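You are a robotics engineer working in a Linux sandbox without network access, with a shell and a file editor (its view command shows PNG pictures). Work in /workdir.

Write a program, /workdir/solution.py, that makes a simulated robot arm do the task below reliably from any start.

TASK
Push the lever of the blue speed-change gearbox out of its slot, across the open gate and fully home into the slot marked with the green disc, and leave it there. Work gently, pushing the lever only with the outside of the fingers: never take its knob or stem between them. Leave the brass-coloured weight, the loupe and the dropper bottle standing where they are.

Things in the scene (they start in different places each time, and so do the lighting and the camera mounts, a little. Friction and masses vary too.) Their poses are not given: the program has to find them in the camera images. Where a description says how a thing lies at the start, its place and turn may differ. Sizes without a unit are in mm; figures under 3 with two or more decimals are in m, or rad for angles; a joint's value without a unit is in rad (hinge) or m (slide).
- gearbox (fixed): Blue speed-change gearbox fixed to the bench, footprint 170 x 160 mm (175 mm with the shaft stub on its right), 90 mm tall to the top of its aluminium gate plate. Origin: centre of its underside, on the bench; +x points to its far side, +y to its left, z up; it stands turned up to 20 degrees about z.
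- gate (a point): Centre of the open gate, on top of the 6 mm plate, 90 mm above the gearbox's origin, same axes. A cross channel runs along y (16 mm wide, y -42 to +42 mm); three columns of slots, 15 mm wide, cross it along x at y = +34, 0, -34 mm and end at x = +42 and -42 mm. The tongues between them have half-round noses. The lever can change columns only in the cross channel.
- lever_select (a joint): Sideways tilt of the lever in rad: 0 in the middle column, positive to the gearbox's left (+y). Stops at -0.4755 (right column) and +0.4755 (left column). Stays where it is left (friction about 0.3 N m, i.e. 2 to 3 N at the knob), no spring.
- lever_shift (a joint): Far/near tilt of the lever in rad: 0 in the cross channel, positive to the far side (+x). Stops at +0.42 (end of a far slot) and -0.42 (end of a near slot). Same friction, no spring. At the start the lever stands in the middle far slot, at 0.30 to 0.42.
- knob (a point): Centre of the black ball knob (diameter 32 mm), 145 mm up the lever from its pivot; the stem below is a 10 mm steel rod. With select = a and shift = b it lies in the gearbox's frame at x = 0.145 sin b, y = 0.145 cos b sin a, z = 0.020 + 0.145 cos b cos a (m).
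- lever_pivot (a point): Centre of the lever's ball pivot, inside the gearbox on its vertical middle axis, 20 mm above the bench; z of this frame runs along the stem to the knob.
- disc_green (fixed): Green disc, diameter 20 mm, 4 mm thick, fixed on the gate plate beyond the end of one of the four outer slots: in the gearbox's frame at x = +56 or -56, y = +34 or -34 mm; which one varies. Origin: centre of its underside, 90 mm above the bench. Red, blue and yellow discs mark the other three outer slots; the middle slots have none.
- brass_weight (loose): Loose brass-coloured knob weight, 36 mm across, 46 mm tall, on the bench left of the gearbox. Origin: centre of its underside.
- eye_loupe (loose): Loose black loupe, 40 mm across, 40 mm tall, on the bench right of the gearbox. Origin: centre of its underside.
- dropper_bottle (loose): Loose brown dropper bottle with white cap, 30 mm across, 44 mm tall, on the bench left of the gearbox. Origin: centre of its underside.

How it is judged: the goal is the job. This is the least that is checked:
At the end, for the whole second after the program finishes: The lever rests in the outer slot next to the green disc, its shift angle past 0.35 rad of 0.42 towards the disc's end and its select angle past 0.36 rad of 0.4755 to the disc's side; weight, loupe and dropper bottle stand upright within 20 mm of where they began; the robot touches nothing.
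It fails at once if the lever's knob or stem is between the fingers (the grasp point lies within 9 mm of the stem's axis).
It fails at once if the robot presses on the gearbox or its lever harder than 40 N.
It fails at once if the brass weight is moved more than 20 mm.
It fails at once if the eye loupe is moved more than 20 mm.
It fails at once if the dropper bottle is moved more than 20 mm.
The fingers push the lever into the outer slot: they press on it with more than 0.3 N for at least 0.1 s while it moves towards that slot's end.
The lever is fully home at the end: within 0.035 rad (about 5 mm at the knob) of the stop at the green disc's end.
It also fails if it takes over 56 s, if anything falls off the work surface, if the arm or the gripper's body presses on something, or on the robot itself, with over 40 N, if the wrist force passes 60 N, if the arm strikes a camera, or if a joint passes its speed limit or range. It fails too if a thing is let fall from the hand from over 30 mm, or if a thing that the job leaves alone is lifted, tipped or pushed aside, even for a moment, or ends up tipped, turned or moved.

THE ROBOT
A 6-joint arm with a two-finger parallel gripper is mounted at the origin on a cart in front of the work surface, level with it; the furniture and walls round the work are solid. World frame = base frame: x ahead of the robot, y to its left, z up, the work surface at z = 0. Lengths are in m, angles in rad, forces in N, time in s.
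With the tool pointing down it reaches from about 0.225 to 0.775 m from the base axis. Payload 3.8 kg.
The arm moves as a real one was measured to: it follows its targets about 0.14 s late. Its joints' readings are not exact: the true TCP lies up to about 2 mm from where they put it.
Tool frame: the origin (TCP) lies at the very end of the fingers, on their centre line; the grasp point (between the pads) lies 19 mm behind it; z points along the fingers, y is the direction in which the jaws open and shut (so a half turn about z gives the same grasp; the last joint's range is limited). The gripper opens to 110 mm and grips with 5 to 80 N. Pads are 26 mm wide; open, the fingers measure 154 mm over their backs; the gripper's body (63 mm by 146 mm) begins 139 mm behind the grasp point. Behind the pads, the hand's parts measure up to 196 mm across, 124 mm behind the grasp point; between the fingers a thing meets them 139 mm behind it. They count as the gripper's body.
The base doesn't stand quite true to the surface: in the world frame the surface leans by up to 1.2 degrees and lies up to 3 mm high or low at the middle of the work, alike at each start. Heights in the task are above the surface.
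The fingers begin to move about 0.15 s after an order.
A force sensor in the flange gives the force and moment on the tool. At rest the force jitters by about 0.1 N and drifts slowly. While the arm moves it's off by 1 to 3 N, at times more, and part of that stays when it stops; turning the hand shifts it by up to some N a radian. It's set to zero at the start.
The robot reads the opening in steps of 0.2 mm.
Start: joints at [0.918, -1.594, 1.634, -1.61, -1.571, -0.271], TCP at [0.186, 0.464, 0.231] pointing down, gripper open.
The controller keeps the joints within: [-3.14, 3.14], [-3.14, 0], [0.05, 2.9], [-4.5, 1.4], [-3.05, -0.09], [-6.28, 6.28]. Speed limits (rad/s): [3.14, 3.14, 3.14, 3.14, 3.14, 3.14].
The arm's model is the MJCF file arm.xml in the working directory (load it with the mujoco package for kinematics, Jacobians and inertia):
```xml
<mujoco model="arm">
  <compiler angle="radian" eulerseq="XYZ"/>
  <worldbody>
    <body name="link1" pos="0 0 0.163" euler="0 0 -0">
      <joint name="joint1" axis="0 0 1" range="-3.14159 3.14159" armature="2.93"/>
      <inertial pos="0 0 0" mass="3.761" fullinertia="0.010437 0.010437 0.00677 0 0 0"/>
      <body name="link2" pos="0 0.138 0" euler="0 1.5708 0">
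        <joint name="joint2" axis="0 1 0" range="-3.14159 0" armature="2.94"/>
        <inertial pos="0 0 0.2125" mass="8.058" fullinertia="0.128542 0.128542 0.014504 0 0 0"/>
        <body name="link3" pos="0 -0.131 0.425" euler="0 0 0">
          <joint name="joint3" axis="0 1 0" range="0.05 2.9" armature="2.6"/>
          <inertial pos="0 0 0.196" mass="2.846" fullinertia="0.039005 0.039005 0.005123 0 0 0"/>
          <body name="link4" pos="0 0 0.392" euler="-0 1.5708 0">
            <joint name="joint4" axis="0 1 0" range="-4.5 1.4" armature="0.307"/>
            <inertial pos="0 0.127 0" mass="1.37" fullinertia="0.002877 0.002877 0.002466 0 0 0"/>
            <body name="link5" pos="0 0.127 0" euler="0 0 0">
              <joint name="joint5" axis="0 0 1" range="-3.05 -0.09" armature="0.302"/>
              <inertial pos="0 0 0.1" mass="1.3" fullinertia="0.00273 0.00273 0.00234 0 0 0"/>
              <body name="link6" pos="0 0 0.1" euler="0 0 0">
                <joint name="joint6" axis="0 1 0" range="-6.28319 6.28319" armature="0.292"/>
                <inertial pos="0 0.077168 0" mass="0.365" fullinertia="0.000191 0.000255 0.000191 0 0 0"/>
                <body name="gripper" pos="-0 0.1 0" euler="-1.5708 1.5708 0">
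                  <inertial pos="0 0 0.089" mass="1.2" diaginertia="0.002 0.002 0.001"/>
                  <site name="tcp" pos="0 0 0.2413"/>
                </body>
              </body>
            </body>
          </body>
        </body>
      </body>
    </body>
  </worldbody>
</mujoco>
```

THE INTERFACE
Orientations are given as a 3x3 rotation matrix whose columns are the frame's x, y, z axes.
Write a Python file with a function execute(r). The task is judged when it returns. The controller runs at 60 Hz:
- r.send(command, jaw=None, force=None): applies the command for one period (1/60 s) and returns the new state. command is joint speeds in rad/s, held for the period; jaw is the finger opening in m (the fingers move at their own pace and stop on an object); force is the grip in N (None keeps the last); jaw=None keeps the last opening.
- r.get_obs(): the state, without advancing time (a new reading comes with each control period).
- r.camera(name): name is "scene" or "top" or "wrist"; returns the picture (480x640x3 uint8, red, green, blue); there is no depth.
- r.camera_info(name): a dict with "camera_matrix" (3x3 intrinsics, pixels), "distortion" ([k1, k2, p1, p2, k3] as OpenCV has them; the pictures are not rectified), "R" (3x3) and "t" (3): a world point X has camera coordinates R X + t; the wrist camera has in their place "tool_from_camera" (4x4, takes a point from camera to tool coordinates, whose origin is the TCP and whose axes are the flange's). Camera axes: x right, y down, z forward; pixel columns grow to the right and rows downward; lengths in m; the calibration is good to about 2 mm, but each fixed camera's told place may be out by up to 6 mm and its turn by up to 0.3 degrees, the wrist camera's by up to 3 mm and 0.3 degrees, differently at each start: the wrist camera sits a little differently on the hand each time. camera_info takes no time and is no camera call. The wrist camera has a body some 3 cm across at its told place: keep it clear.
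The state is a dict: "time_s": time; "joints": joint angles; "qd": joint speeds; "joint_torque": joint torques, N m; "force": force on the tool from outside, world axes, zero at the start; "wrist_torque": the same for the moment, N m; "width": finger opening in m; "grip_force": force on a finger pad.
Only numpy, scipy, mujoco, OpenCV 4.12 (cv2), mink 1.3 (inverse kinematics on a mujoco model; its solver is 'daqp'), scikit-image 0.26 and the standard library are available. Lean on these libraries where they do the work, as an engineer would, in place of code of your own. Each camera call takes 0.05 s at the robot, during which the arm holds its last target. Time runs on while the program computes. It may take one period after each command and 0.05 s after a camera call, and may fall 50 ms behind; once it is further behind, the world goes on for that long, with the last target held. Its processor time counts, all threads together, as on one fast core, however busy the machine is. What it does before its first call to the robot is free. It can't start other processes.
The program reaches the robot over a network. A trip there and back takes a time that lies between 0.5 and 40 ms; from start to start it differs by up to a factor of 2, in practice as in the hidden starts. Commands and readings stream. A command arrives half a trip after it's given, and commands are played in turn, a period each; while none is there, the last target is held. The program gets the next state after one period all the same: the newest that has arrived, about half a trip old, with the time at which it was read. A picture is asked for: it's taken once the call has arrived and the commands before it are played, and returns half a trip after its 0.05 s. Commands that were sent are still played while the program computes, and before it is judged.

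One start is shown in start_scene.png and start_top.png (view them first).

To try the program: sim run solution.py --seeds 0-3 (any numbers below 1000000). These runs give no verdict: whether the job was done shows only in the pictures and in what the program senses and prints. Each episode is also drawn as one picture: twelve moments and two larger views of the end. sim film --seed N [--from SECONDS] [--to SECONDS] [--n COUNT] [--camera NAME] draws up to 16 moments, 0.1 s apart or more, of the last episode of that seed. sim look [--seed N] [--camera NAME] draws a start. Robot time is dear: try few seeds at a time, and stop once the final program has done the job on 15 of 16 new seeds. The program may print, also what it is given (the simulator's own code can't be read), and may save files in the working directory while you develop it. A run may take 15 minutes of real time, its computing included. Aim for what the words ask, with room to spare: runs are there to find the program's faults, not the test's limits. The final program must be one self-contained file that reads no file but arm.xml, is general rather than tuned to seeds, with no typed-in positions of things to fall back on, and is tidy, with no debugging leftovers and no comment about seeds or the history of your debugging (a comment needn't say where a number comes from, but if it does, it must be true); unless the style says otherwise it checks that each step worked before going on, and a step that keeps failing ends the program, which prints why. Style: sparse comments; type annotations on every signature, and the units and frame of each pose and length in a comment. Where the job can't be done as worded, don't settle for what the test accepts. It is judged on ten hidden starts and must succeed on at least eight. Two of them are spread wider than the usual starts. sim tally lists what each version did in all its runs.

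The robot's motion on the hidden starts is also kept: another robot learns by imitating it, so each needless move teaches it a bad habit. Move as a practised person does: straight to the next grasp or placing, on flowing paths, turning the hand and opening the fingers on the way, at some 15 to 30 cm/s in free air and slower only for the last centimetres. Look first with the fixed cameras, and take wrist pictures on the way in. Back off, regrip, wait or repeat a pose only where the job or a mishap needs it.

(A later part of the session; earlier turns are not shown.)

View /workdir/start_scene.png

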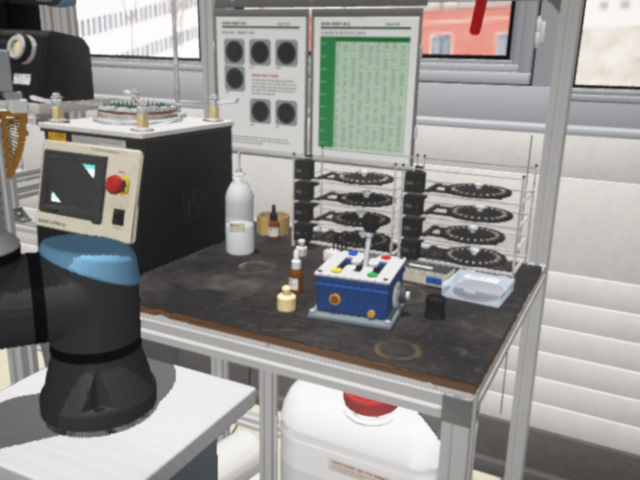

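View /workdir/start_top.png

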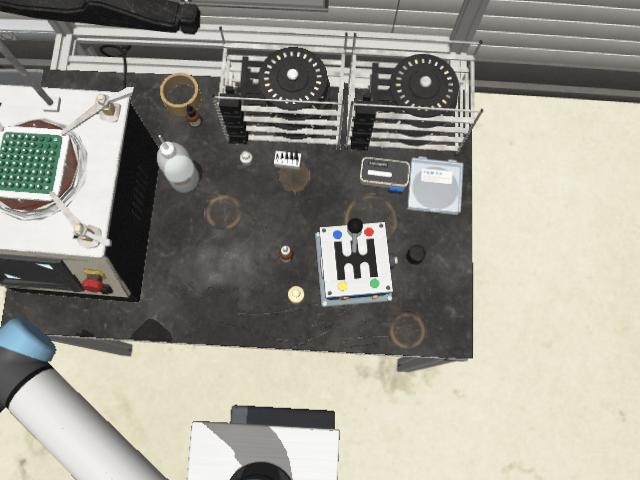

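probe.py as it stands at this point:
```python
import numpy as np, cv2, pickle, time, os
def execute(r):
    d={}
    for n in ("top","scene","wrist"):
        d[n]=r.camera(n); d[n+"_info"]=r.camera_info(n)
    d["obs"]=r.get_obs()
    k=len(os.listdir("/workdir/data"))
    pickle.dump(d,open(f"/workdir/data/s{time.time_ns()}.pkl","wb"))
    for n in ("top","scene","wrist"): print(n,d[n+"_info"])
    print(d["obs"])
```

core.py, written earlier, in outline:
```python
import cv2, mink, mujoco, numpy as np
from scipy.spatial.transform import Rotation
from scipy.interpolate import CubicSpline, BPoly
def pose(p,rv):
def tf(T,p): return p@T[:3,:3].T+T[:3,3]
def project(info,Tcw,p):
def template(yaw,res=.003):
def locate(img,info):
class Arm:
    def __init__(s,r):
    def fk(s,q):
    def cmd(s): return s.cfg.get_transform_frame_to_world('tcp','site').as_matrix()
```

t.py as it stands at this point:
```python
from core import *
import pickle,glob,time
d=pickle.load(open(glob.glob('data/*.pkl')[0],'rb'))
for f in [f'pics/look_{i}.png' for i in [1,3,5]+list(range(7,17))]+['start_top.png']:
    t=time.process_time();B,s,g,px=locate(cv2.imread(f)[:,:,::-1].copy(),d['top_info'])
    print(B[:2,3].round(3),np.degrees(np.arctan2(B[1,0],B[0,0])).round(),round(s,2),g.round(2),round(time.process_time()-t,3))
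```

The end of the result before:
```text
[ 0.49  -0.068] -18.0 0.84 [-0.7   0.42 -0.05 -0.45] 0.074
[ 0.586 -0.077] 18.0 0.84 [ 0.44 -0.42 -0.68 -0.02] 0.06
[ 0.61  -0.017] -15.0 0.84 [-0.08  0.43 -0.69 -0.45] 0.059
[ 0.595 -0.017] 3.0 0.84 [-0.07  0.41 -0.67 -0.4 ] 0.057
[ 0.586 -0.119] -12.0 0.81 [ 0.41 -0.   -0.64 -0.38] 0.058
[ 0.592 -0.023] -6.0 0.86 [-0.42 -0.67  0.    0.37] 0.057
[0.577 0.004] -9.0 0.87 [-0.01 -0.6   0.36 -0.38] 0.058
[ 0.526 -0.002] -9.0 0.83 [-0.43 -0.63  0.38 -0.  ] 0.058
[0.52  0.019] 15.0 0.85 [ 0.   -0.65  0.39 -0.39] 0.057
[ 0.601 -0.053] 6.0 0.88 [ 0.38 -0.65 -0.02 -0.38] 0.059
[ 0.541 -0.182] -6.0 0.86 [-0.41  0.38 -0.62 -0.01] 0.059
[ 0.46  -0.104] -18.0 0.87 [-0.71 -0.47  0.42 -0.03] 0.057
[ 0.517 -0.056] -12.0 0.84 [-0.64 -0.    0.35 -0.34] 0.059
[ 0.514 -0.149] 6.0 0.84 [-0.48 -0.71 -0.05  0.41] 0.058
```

```bash
cd /workdir; cat >> core.py <<'E'
from scipy.interpolate import BSpline
def curve(ctrl,n=300):
    ctrl=np.array(ctrl,float);k=min(3,len(ctrl)-1)
    kn=np.r_[np.zeros(k),np.linspace(0,1,len(ctrl)-k+1),np.ones(k)]
    return BSpline(kn,ctrl,k)(np.linspace(0,1,n))
def timed(P,vmax,acc=.8):
    ds=np.linalg.norm(np.diff(P,axis=0),axis=1);s=np.r_[0,np.cumsum(ds)]
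    tg=np.gradient(P,s,axis=0);kap=np.linalg.norm(np.gradient(tg,s,axis=0),axis=1)
    v=np.minimum(vmax,np.sqrt(acc/(kap+1e-6)));v[0]=v[-1]=0
    for i in range(len(ds)): v[i+1]=min(v[i+1],np.sqrt(v[i]**2+2*acc*ds[i]))
    for i in reversed(range(len(ds))): v[i]=min(v[i],np.sqrt(v[i+1]**2+2*acc*ds[i]))
    t=np.r_[0,np.cumsum(2*ds/(v[1:]+v[:-1]))];tt=np.arange(DT,t[-1]+DT,DT)
    return np.stack([np.interp(tt,t,P[:,k]) for k in range(3)],1)
E
cat core.py > probe.py; cat >> probe.py <<'E'
import pickle
from scipy.spatial.transform import Slerp
def execute(r):
    a=Arm(r);B,s,g,px=locate(r.camera('top'),r.camera_info('top'));out=dict(B=B,info=r.camera_info('wrist'),pics=[])
    T0=a.cmd();R=B[:3,:3]@np.array([[0,-1,0],[-1,0,0],[0,0,-1.]])
    def snap():
        o0=a.obs;im=r.camera('wrist');o1=r.get_obs();out['pics'].append((im,o0,o1,a.fk(o1['joints'])));print(o0['time_s'],o1['time_s'])
    P=timed(curve([T0[:3,3],[.26,.2,.23],*tf(B,np.array([[-.05,.09,.22],[.115,.07,.18],[.105,0,.15]]))]),.28)
    sl=Slerp([0,1],Rotation.from_matrix([T0[:3,:3],R]))
    for i,p in enumerate(P):
        u=min(1,i/len(P)/.75);T=np.eye(4);T[:3,:3]=sl(u*u*(3-2*u)).as_matrix();T[:3,3]=p;a.step(T)
        if i in(len(P)-55,len(P)-30): snap()
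    snap()
    for i in range(30):a.step(T)
    snap();out['scene']=r.camera('scene');out['log']=np.array(a.log)
    pickle.dump(out,open('/workdir/data/p1.pkl','wb'))
E
sim run probe.py --seeds 0
python -c "
import pickle,cv2,numpy as np
np.set_printoptions(precision=4,suppress=True,linewidth=150)
o=pickle.load(open('data/p1.pkl','rb'));p=[x[0][:,:,::-1] for x in o['pics']]
cv2.imwrite('m.png',np.vstack([np.hstack(p[:2]),np.hstack([p[3],o['scene'][:,:,::-1]])]));print(o['log'][::6])"
```

View /workdir/m.png

```text
seed 0: ran (5.18 s, 0.06 s of it while the program computed)
  peaks (forces smoothed over 0.04 s; joint_speed as a share of its limit): {'wrist_N': 2.36, 'joint_speed': 0.27}
  printed:
    2.225 2.275
    2.6917 2.75
    3.2333 3.2833
    3.7833 3.8333
seed 0 drawn, picture: /workdir/pics/film_2_0.png
1 run
[[ 0.125   0.1865  0.4632  0.2311  0.1863  0.464   0.2311  0.0681 -0.0917  0.0748  0.1105]
 [ 0.225   0.1878  0.4587  0.2311  0.1866  0.4631  0.2311 -0.3793  0.5426 -0.3455  0.1105]
 [ 0.325   0.1915  0.4459  0.231   0.1877  0.4589  0.231  -0.7703  1.1465  0.4533  0.0963]
 [ 0.425   0.1977  0.4255  0.2309  0.1908  0.4485  0.231  -1.4526  1.5914  0.5387  0.0581]
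 [ 0.525   0.2061  0.3993  0.2307  0.1964  0.4305  0.231  -0.8427  1.6663 -1.5374  0.017 ]
 [ 0.625   0.2154  0.3729  0.2305  0.2042  0.4068  0.2309 -1.4395  1.1352 -0.5747  0.0021]
 [ 0.725   0.2254  0.3468  0.2302  0.2132  0.381   0.2308 -1.3603 -0.4024 -0.3579  0.0004]
 [ 0.825   0.2361  0.3209  0.2299  0.223   0.355   0.2306 -1.4845  0.1704  0.195   0.0004]
 [ 0.925   0.2477  0.2954  0.2295  0.2335  0.3291  0.2302 -0.6322  0.1146 -1.2325  0.0004]
 [ 1.025   0.2602  0.2704  0.2289  0.2448  0.3036  0.2298  1.3178  1.4509 -0.1084  0.0004]
 [ 1.125   0.2736  0.2458  0.2283  0.257   0.2784  0.2293 -0.8065  1.2243 -0.131   0.0004]
 [ 1.225   0.2881  0.2219  0.2276  0.2702  0.2538  0.2286 -0.342   0.3864 -0.1847  0.0004]
 [ 1.325   0.3037  0.1987  0.2267  0.2843  0.2298  0.2279 -1.8791  0.597  -0.3639  0.0004]
 [ 1.425   0.3205  0.1763  0.2257  0.2996  0.2065  0.2271 -0.7622  0.2773 -1.5054  0.0004]
 [ 1.525   0.3385  0.1549  0.2245  0.3159  0.184   0.2261 -1.7546  1.017   0.5234  0.0004]
 [ 1.625   0.3577  0.1345  0.223   0.3335  0.1623  0.2249 -0.7987  1.4526  1.0117  0.0004]
 [ 1.725   0.378   0.1153  0.2212  0.3522  0.1417  0.2235 -0.6649  1.3887 -0.7035  0.0004]
 [ 1.825   0.3994  0.0973  0.2192  0.3721  0.1222  0.2219 -0.9911  0.5979  0.2334  0.0004]
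 [ 1.925   0.4216  0.0805  0.2168  0.393   0.1038  0.22    0.2261  0.8649 -0.2556  0.0004]
 [ 2.025   0.4444  0.0645  0.214   0.4149  0.0865  0.2178 -0.4074  0.8758 -0.9004  0.0004]
 [ 2.125   0.4677  0.0493  0.2107  0.4375  0.0702  0.2151 -2.2425  0.6857 -0.2157  0.0004]
 [ 2.225   0.4911  0.0344  0.207   0.4605  0.0546  0.2121 -2.2272  0.0512  0.3831  0.0004]
 [ 2.375   0.5144  0.0195  0.2026  0.4888  0.036   0.2074 -3.2464  0.7041 -0.1094  0.0004]
 [ 2.475   0.5373  0.0042  0.1974  0.5084  0.0236  0.204  -2.2149  1.1019 -0.1878  0.0004]
 [ 2.575   0.5591 -0.0122  0.1911  0.5304  0.009   0.1993 -1.7224  0.3562  0.6576  0.0004]
 [ 2.675   0.5786 -0.0306  0.1832  0.5522 -0.007   0.1933 -0.6266  1.3531 -0.266   0.0004]
 [ 2.8333  0.5923 -0.051   0.1737  0.5777 -0.0306  0.1829 -1.0072  2.1353  0.3645  0.0004]
 [ 2.9333  0.597  -0.0708  0.1642  0.5885 -0.046   0.176   0.1916  1.8733  0.5112  0.0004]
 [ 3.0333  0.5947 -0.088   0.1559  0.5946 -0.0646  0.167   0.9087 -0.1631  1.118   0.0004]
 [ 3.1333  0.5912 -0.0976  0.1513  0.5946 -0.0819  0.1587 -0.5872 -0.6066 -0.6829  0.0004]
 [ 3.2333  0.5899 -0.1004  0.15    0.5921 -0.0934  0.1532 -0.5508 -0.9369 -0.788   0.0004]
 [ 3.3833  0.5899 -0.1004  0.15    0.5901 -0.0996  0.1504 -1.0933  0.1914 -0.3541  0.0004]
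 [ 3.4833  0.5899 -0.1004  0.15    0.5899 -0.1003  0.1501 -1.2536  0.7546  0.0938  0.0004]
 [ 3.5833  0.5899 -0.1004  0.15    0.5899 -0.1004  0.15   -1.2111  0.6312  0.1104  0.0004]
 [ 3.6833  0.5899 -0.1004  0.15    0.5899 -0.1004  0.15   -1.1983  0.9339 -0.0099  0.0004]
 [ 3.7833  0.5899 -0.1004  0.15    0.5899 -0.1004  0.15   -1.296   0.5491 -0.1084  0.0004]]
```

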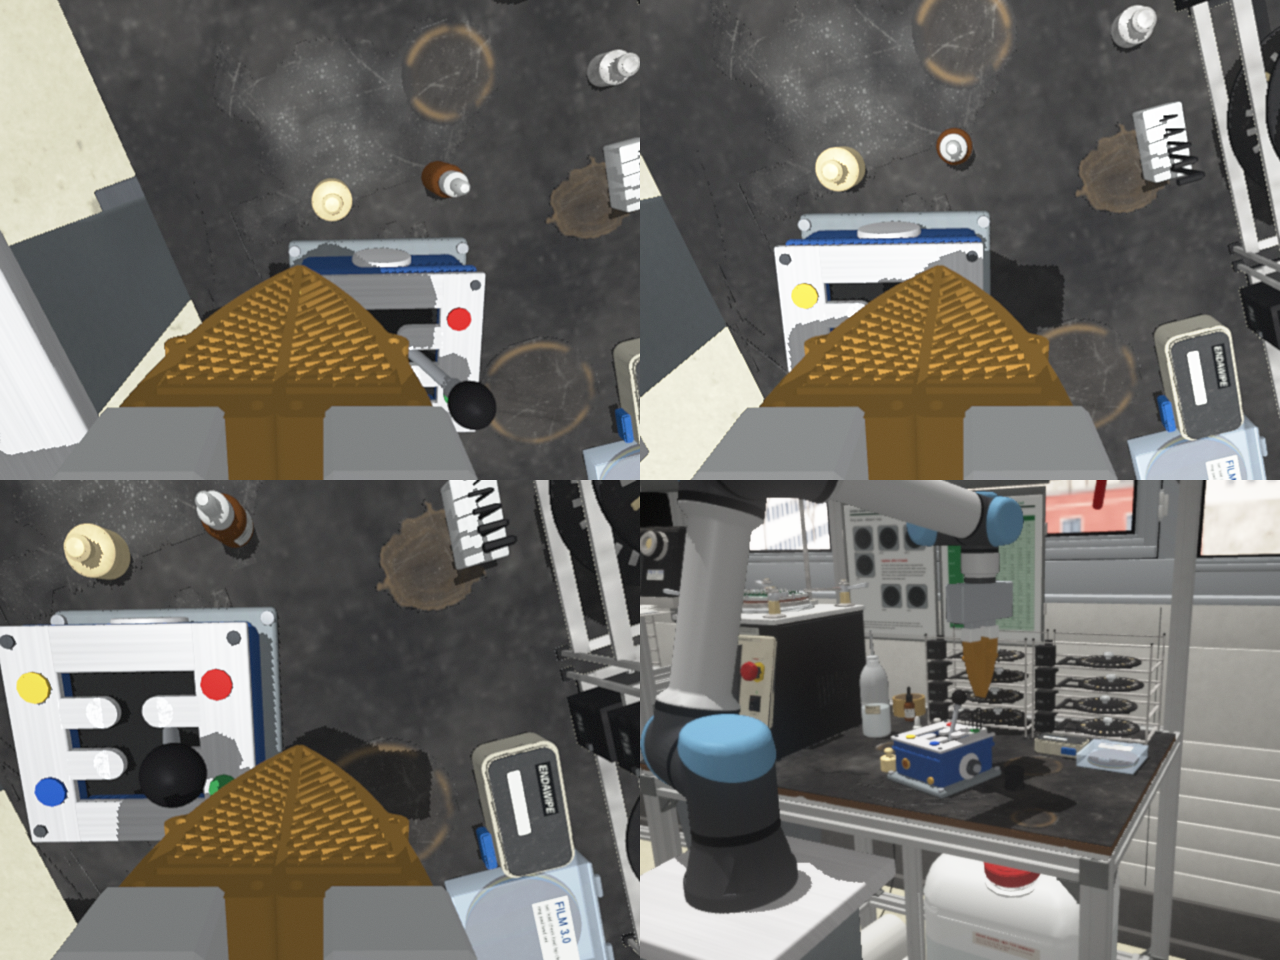

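```bash
cd /workdir; cat > t.py <<'E'
from core import *
import pickle,time
from scipy.optimize import least_squares
np.set_printoptions(precision=4,suppress=True,linewidth=150)
o=pickle.load(open('data/p1.pkl','rb'));I=o['info'];TC=I['tool_from_camera']
def rays(T,px):
    n=cv2.undistortPoints(np.array(px,float).reshape(-1,1,2),I['camera_matrix'],I['distortion']).reshape(-1,2)
    return T[:3,3],np.c_[n,np.ones(len(n))]@T[:3,:3].T
im=o['pics'][3][0];hsv=cv2.cvtColor(im,cv2.COLOR_RGB2HSV)
m=(hsv[...,0]>12)&(hsv[...,0]<24)&(hsv[...,1]>150)
for v in (264,266,268,272,276,280,285,290,300,310,320,330,360,380):
    u=np.nonzero(m[v,100:450])[0]+100
    if len(u):
        c,d=rays(TC,[[u.min(),v],[u.max(),v]]);print(v,(c+d*((-.013-c[0])/d[:,:1])).ravel()*1000)
for k in range(4):
    im,o0,o1,T=o['pics'][k];hsv=cv2.cvtColor(im,cv2.COLOR_RGB2HSV)
    for name,mm in(('red',((hsv[...,0]<5)|(hsv[...,0]>172))&(hsv[...,1]>150)),('yel',(abs(hsv[...,0]-28.)<4)&(hsv[...,1]>110))):
        n,l,st,c=cv2.connectedComponentsWithStats(mm.astype('u1'));j=1+st[1:,4].argmax()
        a=Arm.__new__(Arm);a.meas=mink.Configuration(mujoco.MjModel.from_xml_path('arm.xml'))
        out=[]
        for q in (o0['joints'],o1['joints']):
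            cc,d=rays(a.fk(q)@TC,[c[j]]);out.append((cc+d*((.092-cc[2])/d[:,2:]))[0,:2])
        print(k,name,st[j,4],out)
im=o['pics'][3][0]
for n,(u,v) in dict(y=(33,208),r=(216,205),b=(50,312),g=(218,305),f=(300,330),knob=(160,305),slot=(120,205),body=(256,210)).items(): print(n,im[v,u],cv2.cvtColor(im,cv2.COLOR_RGB2HSV)[v,u])
cv2.imwrite('m.png',cv2.resize(im[120:380,:340,::-1],None,fx=3.5,fy=3.5,interpolation=cv2.INTER_NEAREST))
E
python t.py
```

View /workdir/m.png

```text
266 [-13.       1.8387  -6.2037 -13.      -3.0849  -6.1965]
268 [-13.       3.0854  -9.3961 -13.      -5.1699  -9.3843]
272 [-13.       6.4241 -15.5266 -13.      -8.7004 -15.5056]
276 [-13.       9.589  -21.338  -13.     -12.0473 -21.3087]
280 [-13.      12.5934 -26.8547 -13.     -14.7759 -26.8186]
285 [-13.      15.7064 -33.3686 -13.     -17.7808 -33.3257]
290 [-13.      18.212  -39.4937 -13.     -20.6067 -39.4455]
300 [-13.      23.1984 -50.711  -13.     -24.9853 -50.6542]
310 [-13.      26.5232 -60.7323 -13.     -28.5208 -60.6706]
320 [-13.      28.7961 -69.7397 -13.     -31.3409 -69.6755]
330 [-13.      30.8505 -77.8806 -13.     -33.5489 -77.8147]
360 [-13.      35.0848 -98.1968 -13.     -37.8678 -98.129 ]
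380 [ -13.       36.8116 -109.1157  -13.      -38.9981 -109.0478]
0 red 394 [array([ 0.553 , -0.0513]), array([ 0.5643, -0.0578])]
Traceback (most recent call last):
  File "/workdir/t.py", line 18, in <module>
    n,l,st,c=cv2.connectedComponentsWithStats(mm.astype('u1'));j=1+st[1:,4].argmax()
                                                                   ~~~~~~~~~~~~~~~^^
ValueError: attempt to get argmax of an empty sequence
```

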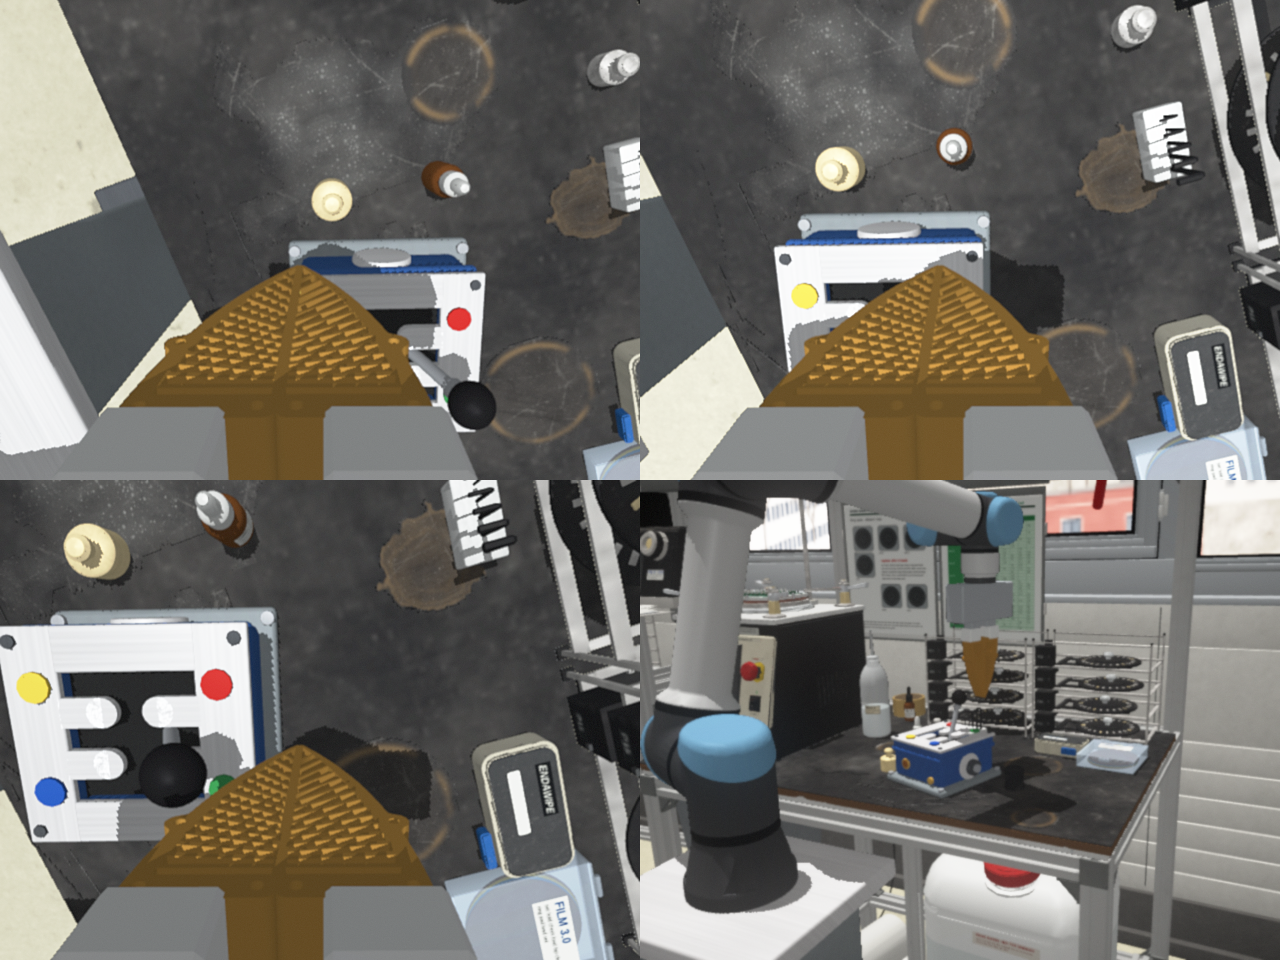

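```bash
cd /workdir; sed -i 's/;j=1+st\[1:,4\].argmax()/\n        if n<2: continue\n        j=1+st[1:,4].argmax()/' t.py
cat >> t.py <<'E'
import glob
d=pickle.load(open(glob.glob('data/s*.pkl')[0],'rb'))
for u,v,y in((190,266,.0553),(193,313,.0553),(411,265,-.0553),(409,311,-.0553),(80,480,.0553),(55,410,.0553),(470,410,-.0553)):
    c,dd=rays(TC,[[u,v]]);print(u,v,(c+dd*((y-c[1])/dd[:,1:2]))*1000)
a=cv2.imread('m.png');b=cv2.resize(o['scene'][110:250,300:380,::-1],None,fx=6.5,fy=6.5,interpolation=cv2.INTER_CUBIC);cv2.imwrite('m.png',np.hstack([a,b]))
E
python t.py | tail -n +14
```

View /workdir/m.png

```text
0 red 394 [array([ 0.553 , -0.0513]), array([ 0.5643, -0.0578])]
1 yel 481 [array([ 0.4403, -0.0188]), array([ 0.4538, -0.0277])]
2 red 698 [array([ 0.5486, -0.0529]), array([ 0.5481, -0.056 ])]
2 yel 756 [array([ 0.44  , -0.0198]), array([ 0.44  , -0.0231])]
3 red 723 [array([ 0.5486, -0.0529]), array([ 0.5486, -0.0529])]
3 yel 785 [array([ 0.4399, -0.0196]), array([ 0.4399, -0.0196])]
y [243 228  91] [ 27 159 243]
r [222  58  55] [  1 192 222]
b [ 48 101 204] [110 195 204]
g [ 59 145  80] [ 67 151 145]
f [95 72 34] [ 19 164  95]
knob [37 35 38] [140  20  38]
slot [43 43 44] [120   6  44]
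body [28 46 77] [109 162  77]
190 266 [[-10.6583  55.3      1.0542]]
193 313 [[14.7029 55.3     0.1856]]
411 265 [[-14.2724 -55.3     -8.5191]]
409 311 [[  9.5514 -55.3     -9.085 ]]
80 480 [[  15.7086   55.3    -113.5817]]
55 410 [[ -10.5999   55.3    -119.2307]]
470 410 [[  -1.1536  -55.3    -105.5198]]
```

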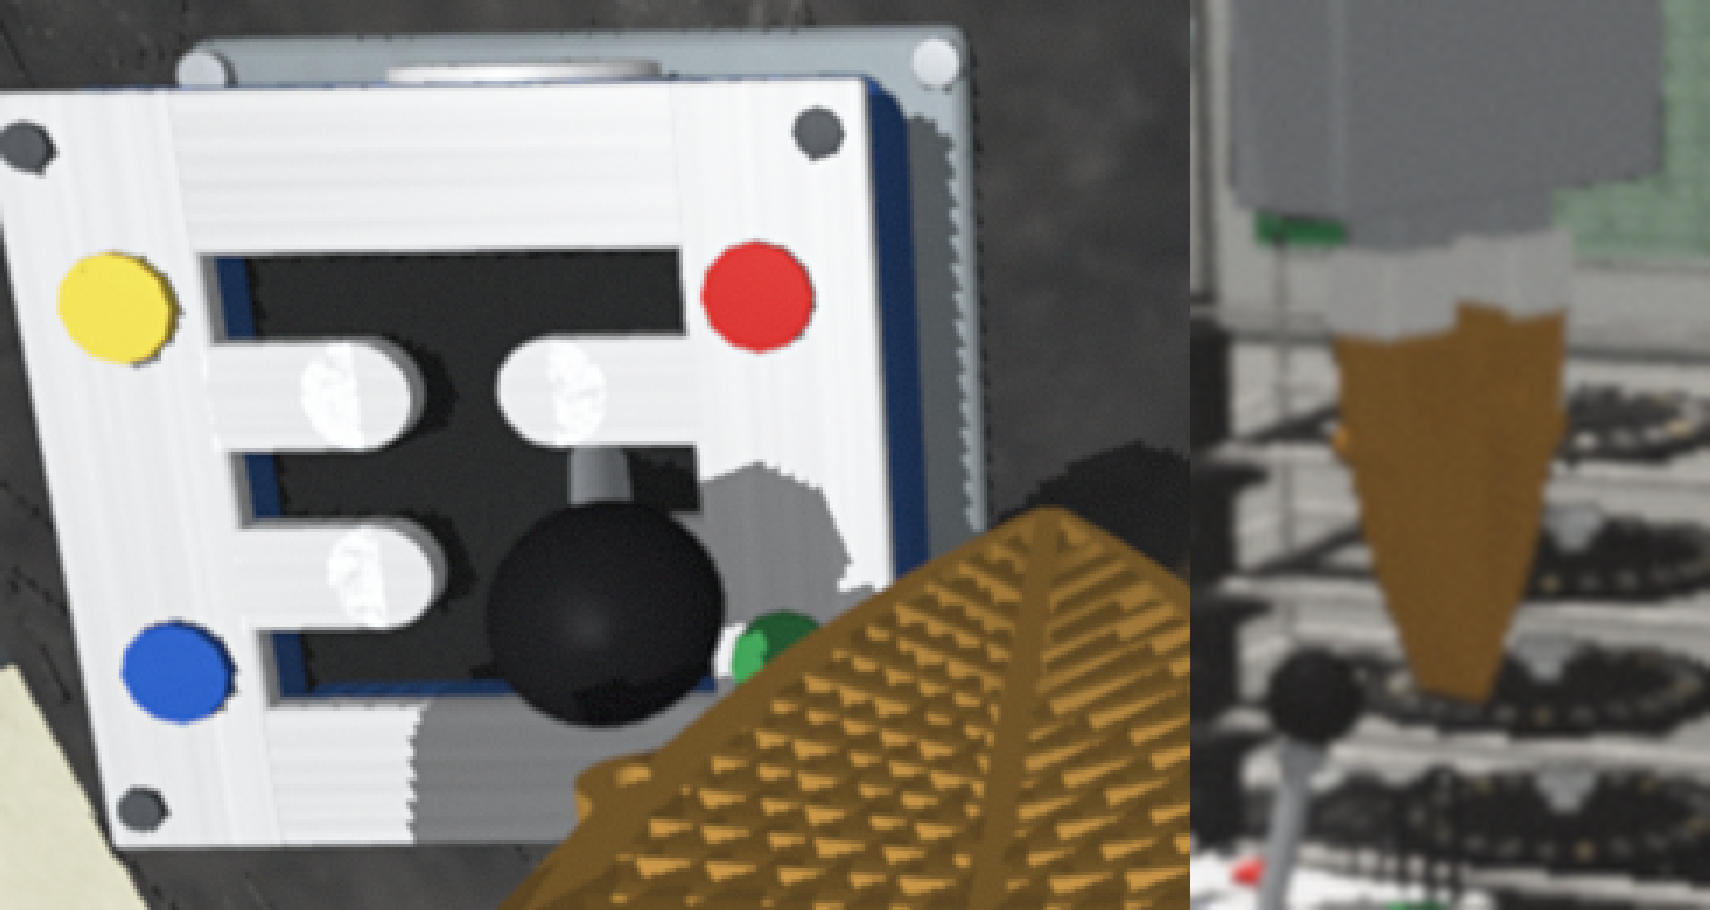

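```bash
cd /workdir; cat > solution.py <<'E'
"""Shift the gearbox lever into the green slot with the outside of the shut fingers.

Lengths are in m, angles in rad, forces in N. A pose named a_from_b is a 4x4 matrix that
takes points from frame b to frame a. "Box" is the gearbox's frame, "world" the robot's base.
A lever state is (select, shift).
"""
from dataclasses import dataclass
from typing import Any

import cv2
import mink
import mujoco
import numpy as np
from scipy.interpolate import BSpline
from scipy.optimize import least_squares
from scipy.spatial.transform import Rotation, Slerp

DT = 1 / 60  # s
CAMERA_TIME = 0.05  # s

# Gearbox, m and rad, box frame.
PLATE_Z = 0.090
PLATE_HALF = (0.075, 0.070)
DISCS = np.array([[x, y, PLATE_Z + 0.002] for x in (0.056, -0.056) for y in (0.034, -0.034)])
DISC_RADIUS = 0.010
PIVOT_Z = 0.020
LEVER_LENGTH = 0.145
KNOB_RADIUS = 0.016
SELECT, SHIFT = 0, 1
STOPS = np.array([0.4755, 0.42])
CHANNEL_TOLERANCE = 0.035
COLUMN_SELECT = 0.40
HOME_TOLERANCE = 0.025

# The shut fingers form a wedge, m and rad, tool frame. The backs face along the box's x.
HALF_WIDTH = 0.013
TIP_HALF_THICKNESS = 0.002
BACK_SLOPE = 0.42
BOX_FROM_TOOL_ROTATION = np.array([[0.0, -1.0, 0.0], [-1.0, 0.0, 0.0], [0.0, 0.0, -1.0]])

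# Motion, m, m/s, m/s^2 and N.
TIP_DEPTH = 0.016  # fingertips below the knob's centre as a push begins
CLEARANCE = 0.012  # between fingers and knob when going round it
CREEP_LENGTH = 0.005  # slow stretch before a stop
STOP_WINDOW = 0.008  # a stop is looked for this far either side of its expected place
FREE_SPEED, ROUND_SPEED, PUSH_SPEED, CREEP_SPEED = 0.28, 0.15, 0.07, 0.010
ACCELERATION = 0.8
STOP_FORCE = 8.0
MAX_TRIES = 3

# OpenCV hue ranges; hue wraps at 180.
DISC_HUES = {"red": (170, 187), "yellow": (23, 36), "green": (50, 85), "blue": (98, 122)}
FINGER_HUE = (9, 22)


class Failure(Exception):
    """A step of the job could not be done."""


def make_pose(rotation: np.ndarray, position: np.ndarray) -> np.ndarray:
    pose = np.eye(4)
    pose[:3, :3], pose[:3, 3] = rotation, position
    return pose


def transform(a_from_b: np.ndarray, points: np.ndarray) -> np.ndarray:
    """Points (..., 3), m, from frame b to frame a."""
    return points @ a_from_b[:3, :3].T + a_from_b[:3, 3]


def unit(vectors: np.ndarray) -> np.ndarray:
    return vectors / np.linalg.norm(vectors, axis=-1, keepdims=True)


def knob_centre(lever: np.ndarray) -> np.ndarray:
    """Knob centres (..., 3), m, box frame, for lever states (..., 2)."""
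    a, b = lever[..., SELECT], lever[..., SHIFT]
    stem = np.stack([np.sin(b), np.cos(b) * np.sin(a), np.cos(b) * np.cos(a)], axis=-1)
    return LEVER_LENGTH * stem + [0.0, 0.0, PIVOT_Z]


# ---------------------------------------------------------------- seeing


@dataclass
class View:
    image: np.ndarray
    info: dict[str, np.ndarray]
    world_from_camera: np.ndarray  # m

    def project(self, points: np.ndarray) -> np.ndarray:
        """Pixels (..., 2) of points (..., 3), m, world frame."""
        local = transform(np.linalg.inv(self.world_from_camera), points)
        x, y = local[..., 0] / local[..., 2], local[..., 1] / local[..., 2]
        k1, k2, p1, p2, k3 = self.info["distortion"]
        r2 = x * x + y * y
        radial = 1 + r2 * (k1 + r2 * (k2 + r2 * k3))
        u = x * radial + 2 * p1 * x * y + p2 * (r2 + 2 * x * x)
        v = y * radial + 2 * p2 * x * y + p1 * (r2 + 2 * y * y)
        matrix = self.info["camera_matrix"]
        return (np.stack([u, v], axis=-1) * np.diag(matrix)[:2] + matrix[:2, 2]).astype(np.float32)

    def on_discs(self, pixels: np.ndarray, world_from_box: np.ndarray) -> np.ndarray:
        """Where pixels (n, 2) meet the discs' middle plane: (n, 2), m, box frame."""
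        normalised = cv2.undistortPoints(
            pixels.astype(float)[:, None], self.info["camera_matrix"], self.info["distortion"])[:, 0]
        box_from_camera = np.linalg.inv(world_from_box) @ self.world_from_camera
        rays = np.c_[normalised, np.ones(len(pixels))] @ box_from_camera[:3, :3].T
        eye = box_from_camera[:3, 3]
        return eye[:2] + rays[:, :2] * (DISCS[0, 2] - eye[2]) / rays[:, 2:]


def colour_mask(hsv: np.ndarray, hues: tuple[int, int]) -> np.ndarray:
    mask = cv2.inRange(hsv, (hues[0], 90, 40), (hues[1], 255, 255))
    if hues[1] >= 180:
        mask |= cv2.inRange(hsv, (0, 90, 40), (hues[1] - 180, 255, 255))
    return mask


def finger_mask(hsv: np.ndarray) -> np.ndarray:
    solid = cv2.morphologyEx(colour_mask(hsv, FINGER_HUE), cv2.MORPH_OPEN, np.ones((3, 3)))
    return cv2.dilate(solid, np.ones((7, 7)))


def plate_template(yaw: float, cell: float, half: int) -> np.ndarray:
    """The bright plate with its dark gate seen from above; cell is in m, half in cells."""
    rows, columns = np.mgrid[-half:half + 1, -half:half + 1] * cell
    x = np.abs(np.cos(yaw) * rows + np.sin(yaw) * columns)
    y = np.abs(np.cos(yaw) * columns - np.sin(yaw) * rows)
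    plate = (x < PLATE_HALF[0]) & (y < PLATE_HALF[1])
    gate = (x < 0.042) & (y < 0.042) & ((x < 0.008) | (y < 0.0075) | (y > 0.0265))
    return cv2.GaussianBlur((plate & ~gate).astype(np.float32), (0, 0), 0.8)


def find_gearbox(view: View) -> tuple[np.ndarray, int] | None:
    """Rough world_from_box (m) and the green disc's index, from the top camera."""
    cell, half = 0.003, 33  # m, cells
    # The arm's reach ahead of the base, at the plate's height: m, world frame.
    grid = np.moveaxis(np.mgrid[0.2:0.88:cell, -0.5:0.4:cell, PLATE_Z:1:1], 0, -1)[:, :, 0]
    plan = cv2.remap(view.image.max(axis=2), view.project(grid), None, cv2.INTER_LINEAR)
    plan = plan.astype(np.float32)
    matches = []
    for yaw in np.radians(np.arange(-36, 37, 3)):
        scores = cv2.matchTemplate(plan, plate_template(yaw, cell, half), cv2.TM_CCOEFF_NORMED)
        _, score, _, place = cv2.minMaxLoc(scores)
        matches.append((score, place, yaw))
    score, (column, row), yaw = max(matches)
    origin = grid[row + half, column + half] - [0.0, 0.0, PLATE_Z]
    world_from_box = make_pose(Rotation.from_euler("z", yaw).as_matrix(), origin)

    rgb = np.array([cv2.getRectSubPix(view.image, (5, 5), tuple(pixel)).mean(axis=(0, 1))
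                    for pixel in view.project(transform(world_from_box, DISCS))])
    greenness = (rgb[:, 1] - rgb[:, [0, 2]].max(axis=1)) / (rgb.max(axis=1) + 1)
    if score < 0.6 or greenness.max() < 0.12:
        return None
    return world_from_box, int(greenness.argmax())


def disc_rims(view: View, world_from_box: np.ndarray) -> dict[int, np.ndarray]:
    """Rim pixels of each disc, by index, that shows near its expected place."""
    hsv = cv2.cvtColor(view.image, cv2.COLOR_RGB2HSV)
    hidden = finger_mask(hsv)
    hidden[[0, -1]] = hidden[:, [0, -1]] = 255
    rims = {}
    for hues in DISC_HUES.values():
        contours, _ = cv2.findContours(colour_mask(hsv, hues), cv2.RETR_EXTERNAL, cv2.CHAIN_APPROX_NONE)
        for pixels in (contour[:, 0] for contour in contours if len(contour) > 40):
            outline = view.on_discs(pixels, world_from_box).astype(np.float32)
            centre, radius = cv2.minEnclosingCircle(outline)
            fill = cv2.contourArea(outline) / (np.pi * radius**2)
            offsets = np.linalg.norm(DISCS[:, :2] - centre, axis=1)
            if offsets.min() < 0.025 and abs(radius / DISC_RADIUS - 1) < 0.25 and fill > 0.55:
                rims[int(offsets.argmin())] = pixels[hidden[pixels[:, 1], pixels[:, 0]] == 0]
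    return rims


def refine_gearbox(view: View, world_from_box: np.ndarray) -> np.ndarray | None:
    """world_from_box (m) fitted to the discs' rims in a wrist picture."""
    rims = disc_rims(view, world_from_box)
    if len(rims) < 3:
        return None
    pixels = np.vstack(list(rims.values()))
    centres = np.vstack([np.tile(DISCS[index, :2], (len(rim), 1)) for index, rim in rims.items()])

    def moved(x: np.ndarray) -> np.ndarray:
        return world_from_box @ make_pose(Rotation.from_rotvec(x[3:6]).as_matrix(), x[:3])

    def residuals(x: np.ndarray) -> np.ndarray:
        pose = moved(x)
        radii = np.linalg.norm(view.on_discs(pixels, pose) - centres, axis=1)
        lean = pose[:2, 2]
        return np.r_[1000 * (radii - DISC_RADIUS - x[6]), 60 * lean]

    start = np.zeros(7)
    start[:2] = np.mean([view.on_discs(rim, world_from_box).mean(axis=0) - DISCS[index, :2]
                         for index, rim in rims.items()], axis=0)
    fit = least_squares(residuals, start, loss="soft_l1", x_scale="jac", ftol=1e-3, max_nfev=20)
    if np.median(np.abs(fit.fun)) > 0.7 or np.linalg.norm(fit.x[:3]) > 0.03:
        return None
    return moved(fit.x)


def read_lever(view: View, world_from_box: np.ndarray) -> np.ndarray | None:
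    """The lever state whose knob outline best fits a dark ball in a wrist picture."""
    hsv = cv2.cvtColor(view.image, cv2.COLOR_RGB2HSV)
    brightness = np.log(cv2.GaussianBlur(hsv[..., 2].astype(np.float32), (0, 0), 0.8) + 10)
    hidden = finger_mask(hsv)
    dark = np.log(75)
    turn = np.linspace(0, 2 * np.pi, 32, endpoint=False)[:, None]

    def best(levers: np.ndarray, band: float) -> tuple[np.ndarray, float]:
        centres = transform(world_from_box, knob_centre(levers))[:, None]
        sight = unit(centres - view.world_from_camera[:3, 3])
        across = unit(np.cross(sight, view.world_from_camera[:3, 0]))
        spokes = KNOB_RADIUS * (np.cos(turn) * across + np.sin(turn) * np.cross(sight, across))
        rings = [view.project(centres + scale * spokes) for scale in (1 - band, 1 + band)]
        inner, outer = (cv2.remap(brightness, ring, None, cv2.INTER_LINEAR) for ring in rings)
        seen = np.all([cv2.remap(hidden, ring, None, cv2.INTER_NEAREST, borderValue=255) == 0
                       for ring in rings], axis=0)
        edge = np.clip(outer - inner, -1, 1) - 2 * np.clip(inner - dark, 0, 1)
        scores = (edge * seen).sum(axis=1) / np.maximum(seen.sum(axis=1), len(turn) / 2)
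        return levers[scores.argmax()], scores.max()

    coarse = np.mgrid[-0.5:0.51:0.025, -0.45:0.46:0.025].reshape(2, -1).T
    fine = np.mgrid[-0.03:0.031:0.003, -0.03:0.031:0.003].reshape(2, -1).T
    lever, score = best(best(coarse, 0.17)[0] + fine, 0.06)
    return lever if score > 0.25 else None


# ---------------------------------------------------------------- moving


def spline(controls: np.ndarray, count: int = 150) -> np.ndarray:
    """Points on a smooth curve from the first control point to the last."""
    degree = min(3, len(controls) - 1)
    knots = np.r_[np.zeros(degree), np.linspace(0, 1, len(controls) - degree + 1), np.ones(degree)]
    return BSpline(knots, controls, degree)(np.linspace(0, 1, count))


def schedule(path: np.ndarray, limits: np.ndarray | float) -> np.ndarray:
    """A path (n, 3), m, resampled at one point per period within its speed limits, m/s."""
    steps = np.maximum(np.linalg.norm(np.diff(path, axis=0), axis=1), 1e-9)
    along = np.r_[0, np.cumsum(steps)]
    bend = np.linalg.norm(np.gradient(np.gradient(path, along, axis=0), along, axis=0), axis=1)
    speeds = np.minimum(limits, np.sqrt(ACCELERATION / (bend + 1e-6)))
    speeds[[0, -1]] = 0
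    gain = 2 * ACCELERATION * along
    rising = np.minimum.accumulate(speeds**2 - gain) + gain
    falling = np.minimum.accumulate((speeds**2 + gain)[::-1])[::-1] - gain
    speeds = np.sqrt(np.maximum(np.minimum(rising, falling), 1e-10))
    times = np.r_[0, np.cumsum(2 * steps / (speeds[1:] + speeds[:-1]))]
    ticks = np.arange(DT, times[-1] + DT, DT)
    return np.stack([np.interp(ticks, times, column) for column in path.T], axis=1)


class Arm:
    def __init__(self, robot: Any) -> None:
        model = mujoco.MjModel.from_xml_path("arm.xml")
        self.robot = robot
        self.target = mink.Configuration(model)
        self.scratch = mink.Configuration(model)
        self.task = mink.FrameTask("tcp", "site", position_cost=1.0, orientation_cost=0.3)
        self.limits = [mink.ConfigurationLimit(model),
                       mink.VelocityLimit(model, {f"joint{i}": 2.0 for i in range(1, 7)})]
        self.state = robot.get_obs()
        self.target.update(self.state["joints"])

    def tool_pose(self, joints: np.ndarray) -> np.ndarray:
        """world_from_tool, m."""
        self.scratch.update(joints)
        return self.scratch.get_transform_frame_to_world("tcp", "site").as_matrix()

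    def commanded(self) -> np.ndarray:
        """The last world_from_tool (m) sent."""
        return self.tool_pose(self.target.q)

    def step(self, world_from_tool: np.ndarray) -> None:
        """Head for a pose (m) for one period, fingers shut."""
        self.task.set_target(mink.SE3.from_matrix(world_from_tool))
        speeds = mink.solve_ik(self.target, [self.task], DT, "daqp", 1e-8, limits=self.limits)
        self.target.integrate_inplace(speeds, DT)
        self.state = self.robot.send(speeds, jaw=0.0, force=20.0)

    def top_view(self) -> View:
        info = self.robot.camera_info("top")
        return View(self.robot.camera("top"), info, np.linalg.inv(make_pose(info["R"], info["t"])))

    def wrist_view(self) -> View:
        info = self.robot.camera_info("wrist")
        before = self.state
        image = self.robot.camera("wrist")
        after = self.state = self.robot.get_obs()
        # The picture is exposed as the call begins, between these two readings.
        share = CAMERA_TIME / max(after["time_s"] - before["time_s"], CAMERA_TIME)
        joints = after["joints"] + share * (before["joints"] - after["joints"])
        return View(image, info, self.tool_pose(joints) @ info["tool_from_camera"])


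# ---------------------------------------------------------------- the job


@dataclass
class Stroke:
    """A push that takes one of the lever's angles from its start state to a goal."""
    start: np.ndarray
    axis: int
    goal: float

    @property
    def sign(self) -> float:
        return float(np.sign(self.goal - self.start[self.axis]))

    @property
    def direction(self) -> np.ndarray:
        """Level unit vector, box frame."""
        return self.sign * np.eye(3)[0 if self.axis == SHIFT else 1]

    def tips(self, angles: np.ndarray) -> np.ndarray:
        """TCP positions (n, 3), m, box frame, that touch the knob at the given angles."""
        levers = np.tile(self.start, (len(angles), 1))
        levers[:, self.axis] = angles
        # The fingers rise as the ball rolls on them, so that friction does not drag it down.
        depth = TIP_DEPTH - KNOB_RADIUS * np.minimum(np.abs(angles - self.start[self.axis]), 0.5)
        if self.axis == SHIFT:
            gap = TIP_HALF_THICKNESS + depth * np.tan(BACK_SLOPE) + KNOB_RADIUS / np.cos(BACK_SLOPE)
        else:
            gap = np.full_like(depth, HALF_WIDTH + KNOB_RADIUS)
        return knob_centre(levers) - np.outer(gap, self.direction) - np.outer(depth, [0, 0, 1])


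class Shifter:
    def __init__(self, arm: Arm) -> None:
        self.arm = arm
        for _ in range(MAX_TRIES):
            found = find_gearbox(arm.top_view())
            if found:
                break
        else:
            raise Failure("the top camera shows no gate plate with a green disc")
        self.world_from_box, green = found  # m
        self.home = STOPS * np.sign(DISCS[green, [1, 0]])
        self.lever = np.array([0.0, STOPS[SHIFT]])
        self.rest_force = np.zeros(3)  # N, world frame

    def to_box(self, world_from_tool: np.ndarray) -> np.ndarray:
        """The TCP of a tool pose, m, box frame."""
        return (np.linalg.inv(self.world_from_box) @ world_from_tool)[:3, 3]

    def follow(self, path: np.ndarray, limits: np.ndarray | float, guard: np.ndarray | None = None) -> bool:
        """Run along a path (m, box frame); True if a force against the guard direction ended it."""
        points = transform(self.world_from_box, schedule(path, limits))
        rotations = [self.arm.commanded()[:3, :3], self.world_from_box[:3, :3] @ BOX_FROM_TOOL_ROTATION]
        share = np.minimum(np.arange(1, len(points) + 1) / (0.75 * len(points)), 1)
        turning = Slerp([0, 1], Rotation.from_matrix(rotations))(share**2 * (3 - 2 * share))
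        for rotation, point in zip(turning.as_matrix(), points):
            self.arm.step(make_pose(rotation, point))
            force = (self.arm.state["force"] - self.rest_force) @ self.world_from_box[:3, :3]
            if guard is not None and -force @ guard > STOP_FORCE:
                return True
        return False

    def move(self, controls: np.ndarray, speed: float) -> None:
        """Curve from the present target past control points (m, box frame) to the last one."""
        self.follow(spline(np.vstack([self.to_box(self.arm.commanded()), controls])), speed)

    def way_round(self, end: np.ndarray) -> np.ndarray:
        """Control points (m, box frame) that lead round the knob, never over it, to a point."""
        knob = knob_centre(self.lever)
        here = self.to_box(self.arm.commanded())
        first, last = (np.arctan2(*(point - knob)[[1, 0]]) for point in (here, end))
        sweep = (last - first + np.pi) % (2 * np.pi) - np.pi
        if abs(sweep) < np.pi / 6:
            return end[None]
        count = 2 + int(abs(sweep) / (np.pi / 3))
        bearings = first + np.linspace(0, sweep, count)
        radius = KNOB_RADIUS + HALF_WIDTH + CLEARANCE * np.r_[1.0, np.full(count - 2, 2.0), 1.0]
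        ring = knob[:2] + radius[:, None] * np.c_[np.cos(bearings), np.sin(bearings)]
        return np.vstack([np.c_[ring, np.linspace(here[2], end[2], count)], end])

    def approach(self) -> None:
        """Swing in past the lever's left, stop behind the knob and measure gate and lever there."""
        start = self.arm.commanded()[:3, 3]
        # Bowing towards the base keeps the hand off the bench until it faces the gearbox; m, world.
        bow = np.r_[0.78 * (start[:2] + self.world_from_box[:2, 3]) / 2, start[2]]
        hook = np.array([[-0.05, 0.08, 0.21], [0.115, 0.075, 0.17], [0.102, 0.0, 0.145]])  # m, box frame
        self.move(np.vstack([transform(np.linalg.inv(self.world_from_box), bow), hook]), FREE_SPEED)
        for _ in range(MAX_TRIES):
            view = self.arm.wrist_view()
            pose = refine_gearbox(view, self.world_from_box)
            lever = None if pose is None else read_lever(view, pose)
            if lever is not None:
                self.world_from_box, self.lever = pose, lever
                self.rest_force = self.arm.state["force"]
                return
            self.move(self.to_box(self.arm.commanded()) + [0.0, -0.015, 0.015], ROUND_SPEED)
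        raise Failure("the wrist camera cannot make out the discs and the knob")

    def look(self) -> None:
        """Measure the lever; if the fingers hide the knob, look again from its right."""
        for _ in range(MAX_TRIES):
            lever = read_lever(self.arm.wrist_view(), self.world_from_box)
            if lever is not None:
                self.lever = lever
                return
            self.move(self.way_round(knob_centre(self.lever) + [0.0, -0.055, 0.0]), ROUND_SPEED)
        raise Failure("the wrist camera cannot find the knob")

    def push(self, stroke: Stroke, to_stop: bool) -> bool:
        """Go round the knob and push it; True if resistance was met at the stop, or none short of it."""
        margin = stroke.sign * STOP_WINDOW / LEVER_LENGTH if to_stop else 0.0
        angles = np.linspace(stroke.start[stroke.axis], stroke.goal + margin, 80)
        tips = stroke.tips(angles)
        lead_in = spline(np.vstack([self.to_box(self.arm.commanded()), self.way_round(tips[0])]))[:-1]
        to_go = stroke.sign * (stroke.goal - angles) * LEVER_LENGTH
        limits = np.where(to_stop & (to_go < CREEP_LENGTH), CREEP_SPEED, PUSH_SPEED)
        limits = np.r_[np.full(len(lead_in), ROUND_SPEED), limits]
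        if not self.follow(np.vstack([lead_in, tips]), limits, stroke.direction):
            self.lever = stroke.start.copy()
            self.lever[stroke.axis] = stroke.goal
            return not to_stop

        felt = self.to_box(self.arm.tool_pose(self.arm.state["joints"]))
        angle = angles[np.abs((tips - felt) @ stroke.direction).argmin()]
        self.lever = stroke.start.copy()
        self.lever[stroke.axis] = np.clip(angle, -STOPS[stroke.axis], STOPS[stroke.axis])
        return to_stop and abs(angle - stroke.goal) * LEVER_LENGTH < STOP_WINDOW

    def withdraw(self, stroke: Stroke) -> None:
        """Back away from the knob and rise a little."""
        here = self.to_box(self.arm.commanded())
        away = np.outer([-0.015, -0.03], stroke.direction) + [[0.0, 0.0, 0.0], [0.0, 0.0, 0.02]]  # m
        self.move(here + away, ROUND_SPEED)

    def in_column(self) -> bool:
        return self.lever[SELECT] * np.sign(self.home[SELECT]) > COLUMN_SELECT

    def is_home(self) -> bool:
        return self.in_column() and self.lever[SHIFT] * np.sign(self.home[SHIFT]) > STOPS[SHIFT] - HOME_TOLERANCE

    def shift(self) -> None:
        """Make whichever push the lever's state calls for until it is seen to be home."""
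        tries = {"into the cross channel": 0, "across the gate": 0, "home": 0}
        while not self.is_home():
            if self.in_column():
                name, stroke = "home", Stroke(self.lever, SHIFT, self.home[SHIFT])
            elif abs(self.lever[SHIFT]) < CHANNEL_TOLERANCE:
                name, stroke = "across the gate", Stroke(self.lever, SELECT, self.home[SELECT])
            else:
                name, stroke = "into the cross channel", Stroke(self.lever, SHIFT, 0.0)
            tries[name] += 1
            if tries[name] > MAX_TRIES:
                raise Failure(f"the lever will not go {name}; it stands at {self.lever.round(3)} rad")

            worked = self.push(stroke, to_stop=stroke.goal != 0)
            if worked and stroke.axis == SELECT:
                self.lever[SELECT] = stroke.goal
                continue
            if not worked or name == "home":
                self.withdraw(stroke)
            self.look()


def execute(r: Any) -> None:
    try:
        shifter = Shifter(Arm(r))
        shifter.approach()
        shifter.shift()
    except Failure as failure:
        print(f"Stopped: {failure}")
    else:
        print(f"The lever is home in the green slot at {shifter.lever.round(3)} rad")
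E
cat > hook.py <<'E'

import pickle as _pk, time as _tm
_exec=execute
def execute(r):
    rec=dict(log=[],views=[],ev=[])
    def wrap(name):
        f=globals()[name]
        def g(v,*a):
            t=_tm.process_time();o=f(v,*a);rec['views'].append((name,v.image,v.info,v.world_from_camera,a,o))
            s=o
            if name=='refine_gearbox' and o is not None: s=('d',((np.linalg.inv(a[0])@o)[:3,3]*1000).round(1),'lean',np.degrees(o[:2,2]).round(2),'z',round(o[2,3]*1000,1))
            if name=='find_gearbox' and o is not None: s=(o[0][:2,3].round(3),round(np.degrees(np.arctan2(o[0][1,0],o[0][0,0]))),o[1])
            print(name,s,f'{(_tm.process_time()-t)*1000:.0f}ms');return o
        globals()[name]=g;return f
    old={n:wrap(n) for n in('find_gearbox','refine_gearbox','read_lever')}
    st,pu=Arm.step,Shifter.push
    def step(s,T):
        st(s,T);rec['log'].append(np.r_[s.state['time_s'],T[:3,3],s.state['joints'],s.state['force']])
    def push(s,k,to_stop):
        t=s.arm.state['time_s'];o=pu(s,k,to_stop);rec['B']=s.world_from_box;rec['f0']=s.rest_force
        f=s.to_box(s.arm.tool_pose(s.arm.state['joints']));e=(f-k.tips(np.array([k.goal]))[0])@k.direction
        print(f'  push {t:.2f}-{s.arm.state["time_s"]:.2f} axis{k.axis} dir{k.sign:+.0f}',o,f'end-expected {e*1000:.1f}mm');return o
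    Arm.step,Shifter.push=step,push
    try:_exec(r)
    finally:
        Arm.step,Shifter.push=st,pu;globals().update(old)
        _pk.dump(rec,open(f'/workdir/data/r{_tm.time_ns()}.pkl','wb'))
E
cat > t.py <<'E'
from solution import *
import pickle,time,glob
np.set_printoptions(precision=4,suppress=True,linewidth=150)
o=pickle.load(open('data/p1.pkl','rb'));I=o['info']
d=pickle.load(open(glob.glob('data/s*.pkl')[0],'rb'));i=d['top_info']
t=time.process_time();print(find_gearbox(View(d['top'],i,np.linalg.inv(make_pose(i['R'],i['t'])))),time.process_time()-t)
a=Arm.__new__(Arm);a.scratch=mink.Configuration(mujoco.MjModel.from_xml_path('arm.xml'))
for k in(2,3):
    im,o0,o1,T=o['pics'][k];v=View(im,I,a.tool_pose(o0['joints'])@I['tool_from_camera'])
    t=time.process_time();B=refine_gearbox(v,o['B']);t1=time.process_time();print(B,read_lever(v,B),t1-t,time.process_time()-t1,list(disc_rims(v,B)))
# clearance of the way round
class A: 
    def commanded(s): return make_pose(np.eye(3),s.p)
S=Shifter.__new__(Shifter);S.world_from_box=np.eye(4);S.arm=A()
def clr(P,k):
    zs=np.linspace(0,.05,26);d=P-k
    return min(np.min(np.sqrt(np.maximum(abs(d[:,0])-.002-z*.446,0)**2+np.maximum(abs(d[:,1])-.013,0)**2+(d[:,2]+z)**2)) for z in zs)-.016
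s1=Stroke(np.array([0,.4]),1,0.);s2=Stroke(np.array([0,0.]),0,.4755);s3=Stroke(np.array([.4755,0]),1,.42)
for p,n in((s1,s2),(s2,s3)):
    S.arm.p=p.tips(np.array([p.goal]))[0];S.lever=n.start;P=spline(np.vstack([S.arm.p,S.way_round(n.tips(np.array([0.]))[0])]))
    k=knob_centre(n.start);print([round(clr(P[i:i+1],k)*1000,1) for i in range(0,150,12)],len(schedule(P,.15))/60)
E
python t.py
```

```text
(array([[ 0.9511,  0.309 ,  0.    ,  0.491 ],
       [-0.309 ,  0.9511, -0.    , -0.068 ],
       [-0.    ,  0.    ,  1.    ,  0.    ],
       [ 0.    ,  0.    ,  0.    ,  1.    ]]), 1) 0.044805278000000115
[[ 0.9557  0.2933  0.0227  0.4832]
 [-0.2936  0.9559  0.0095 -0.0699]
 [-0.0189 -0.0158  0.9997  0.0021]
 [ 0.      0.      0.      1.    ]] [-0.006  0.325] 0.015667863999999865 0.013892637000000096 [0, 2, 3]
[[ 0.9559  0.2927  0.0239  0.4829]
 [-0.293   0.9561  0.0104 -0.0699]
 [-0.0198 -0.0169  0.9997  0.0019]
 [ 0.      0.      0.      1.    ]] [-0.006  0.322] 0.01251819300000001 0.01020236699999999 [0, 2, 3]
[np.float64(0.0), np.float64(6.3), np.float64(9.9), np.float64(11.3), np.float64(10.9), np.float64(10.0), np.float64(9.3), np.float64(8.8), np.float64(8.5), np.float64(8.4), np.float64(8.1), np.float64(6.1), np.float64(2.2)] 0.7833333333333333
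[np.float64(0.0), np.float64(4.8), np.float64(7.5), np.float64(8.6), np.float64(9.0), np.float64(9.2), np.float64(9.3), np.float64(9.4), np.float64(9.7), np.float64(10.0), np.float64(9.3), np.float64(6.9), np.float64(2.5)] 0.7666666666666667
```

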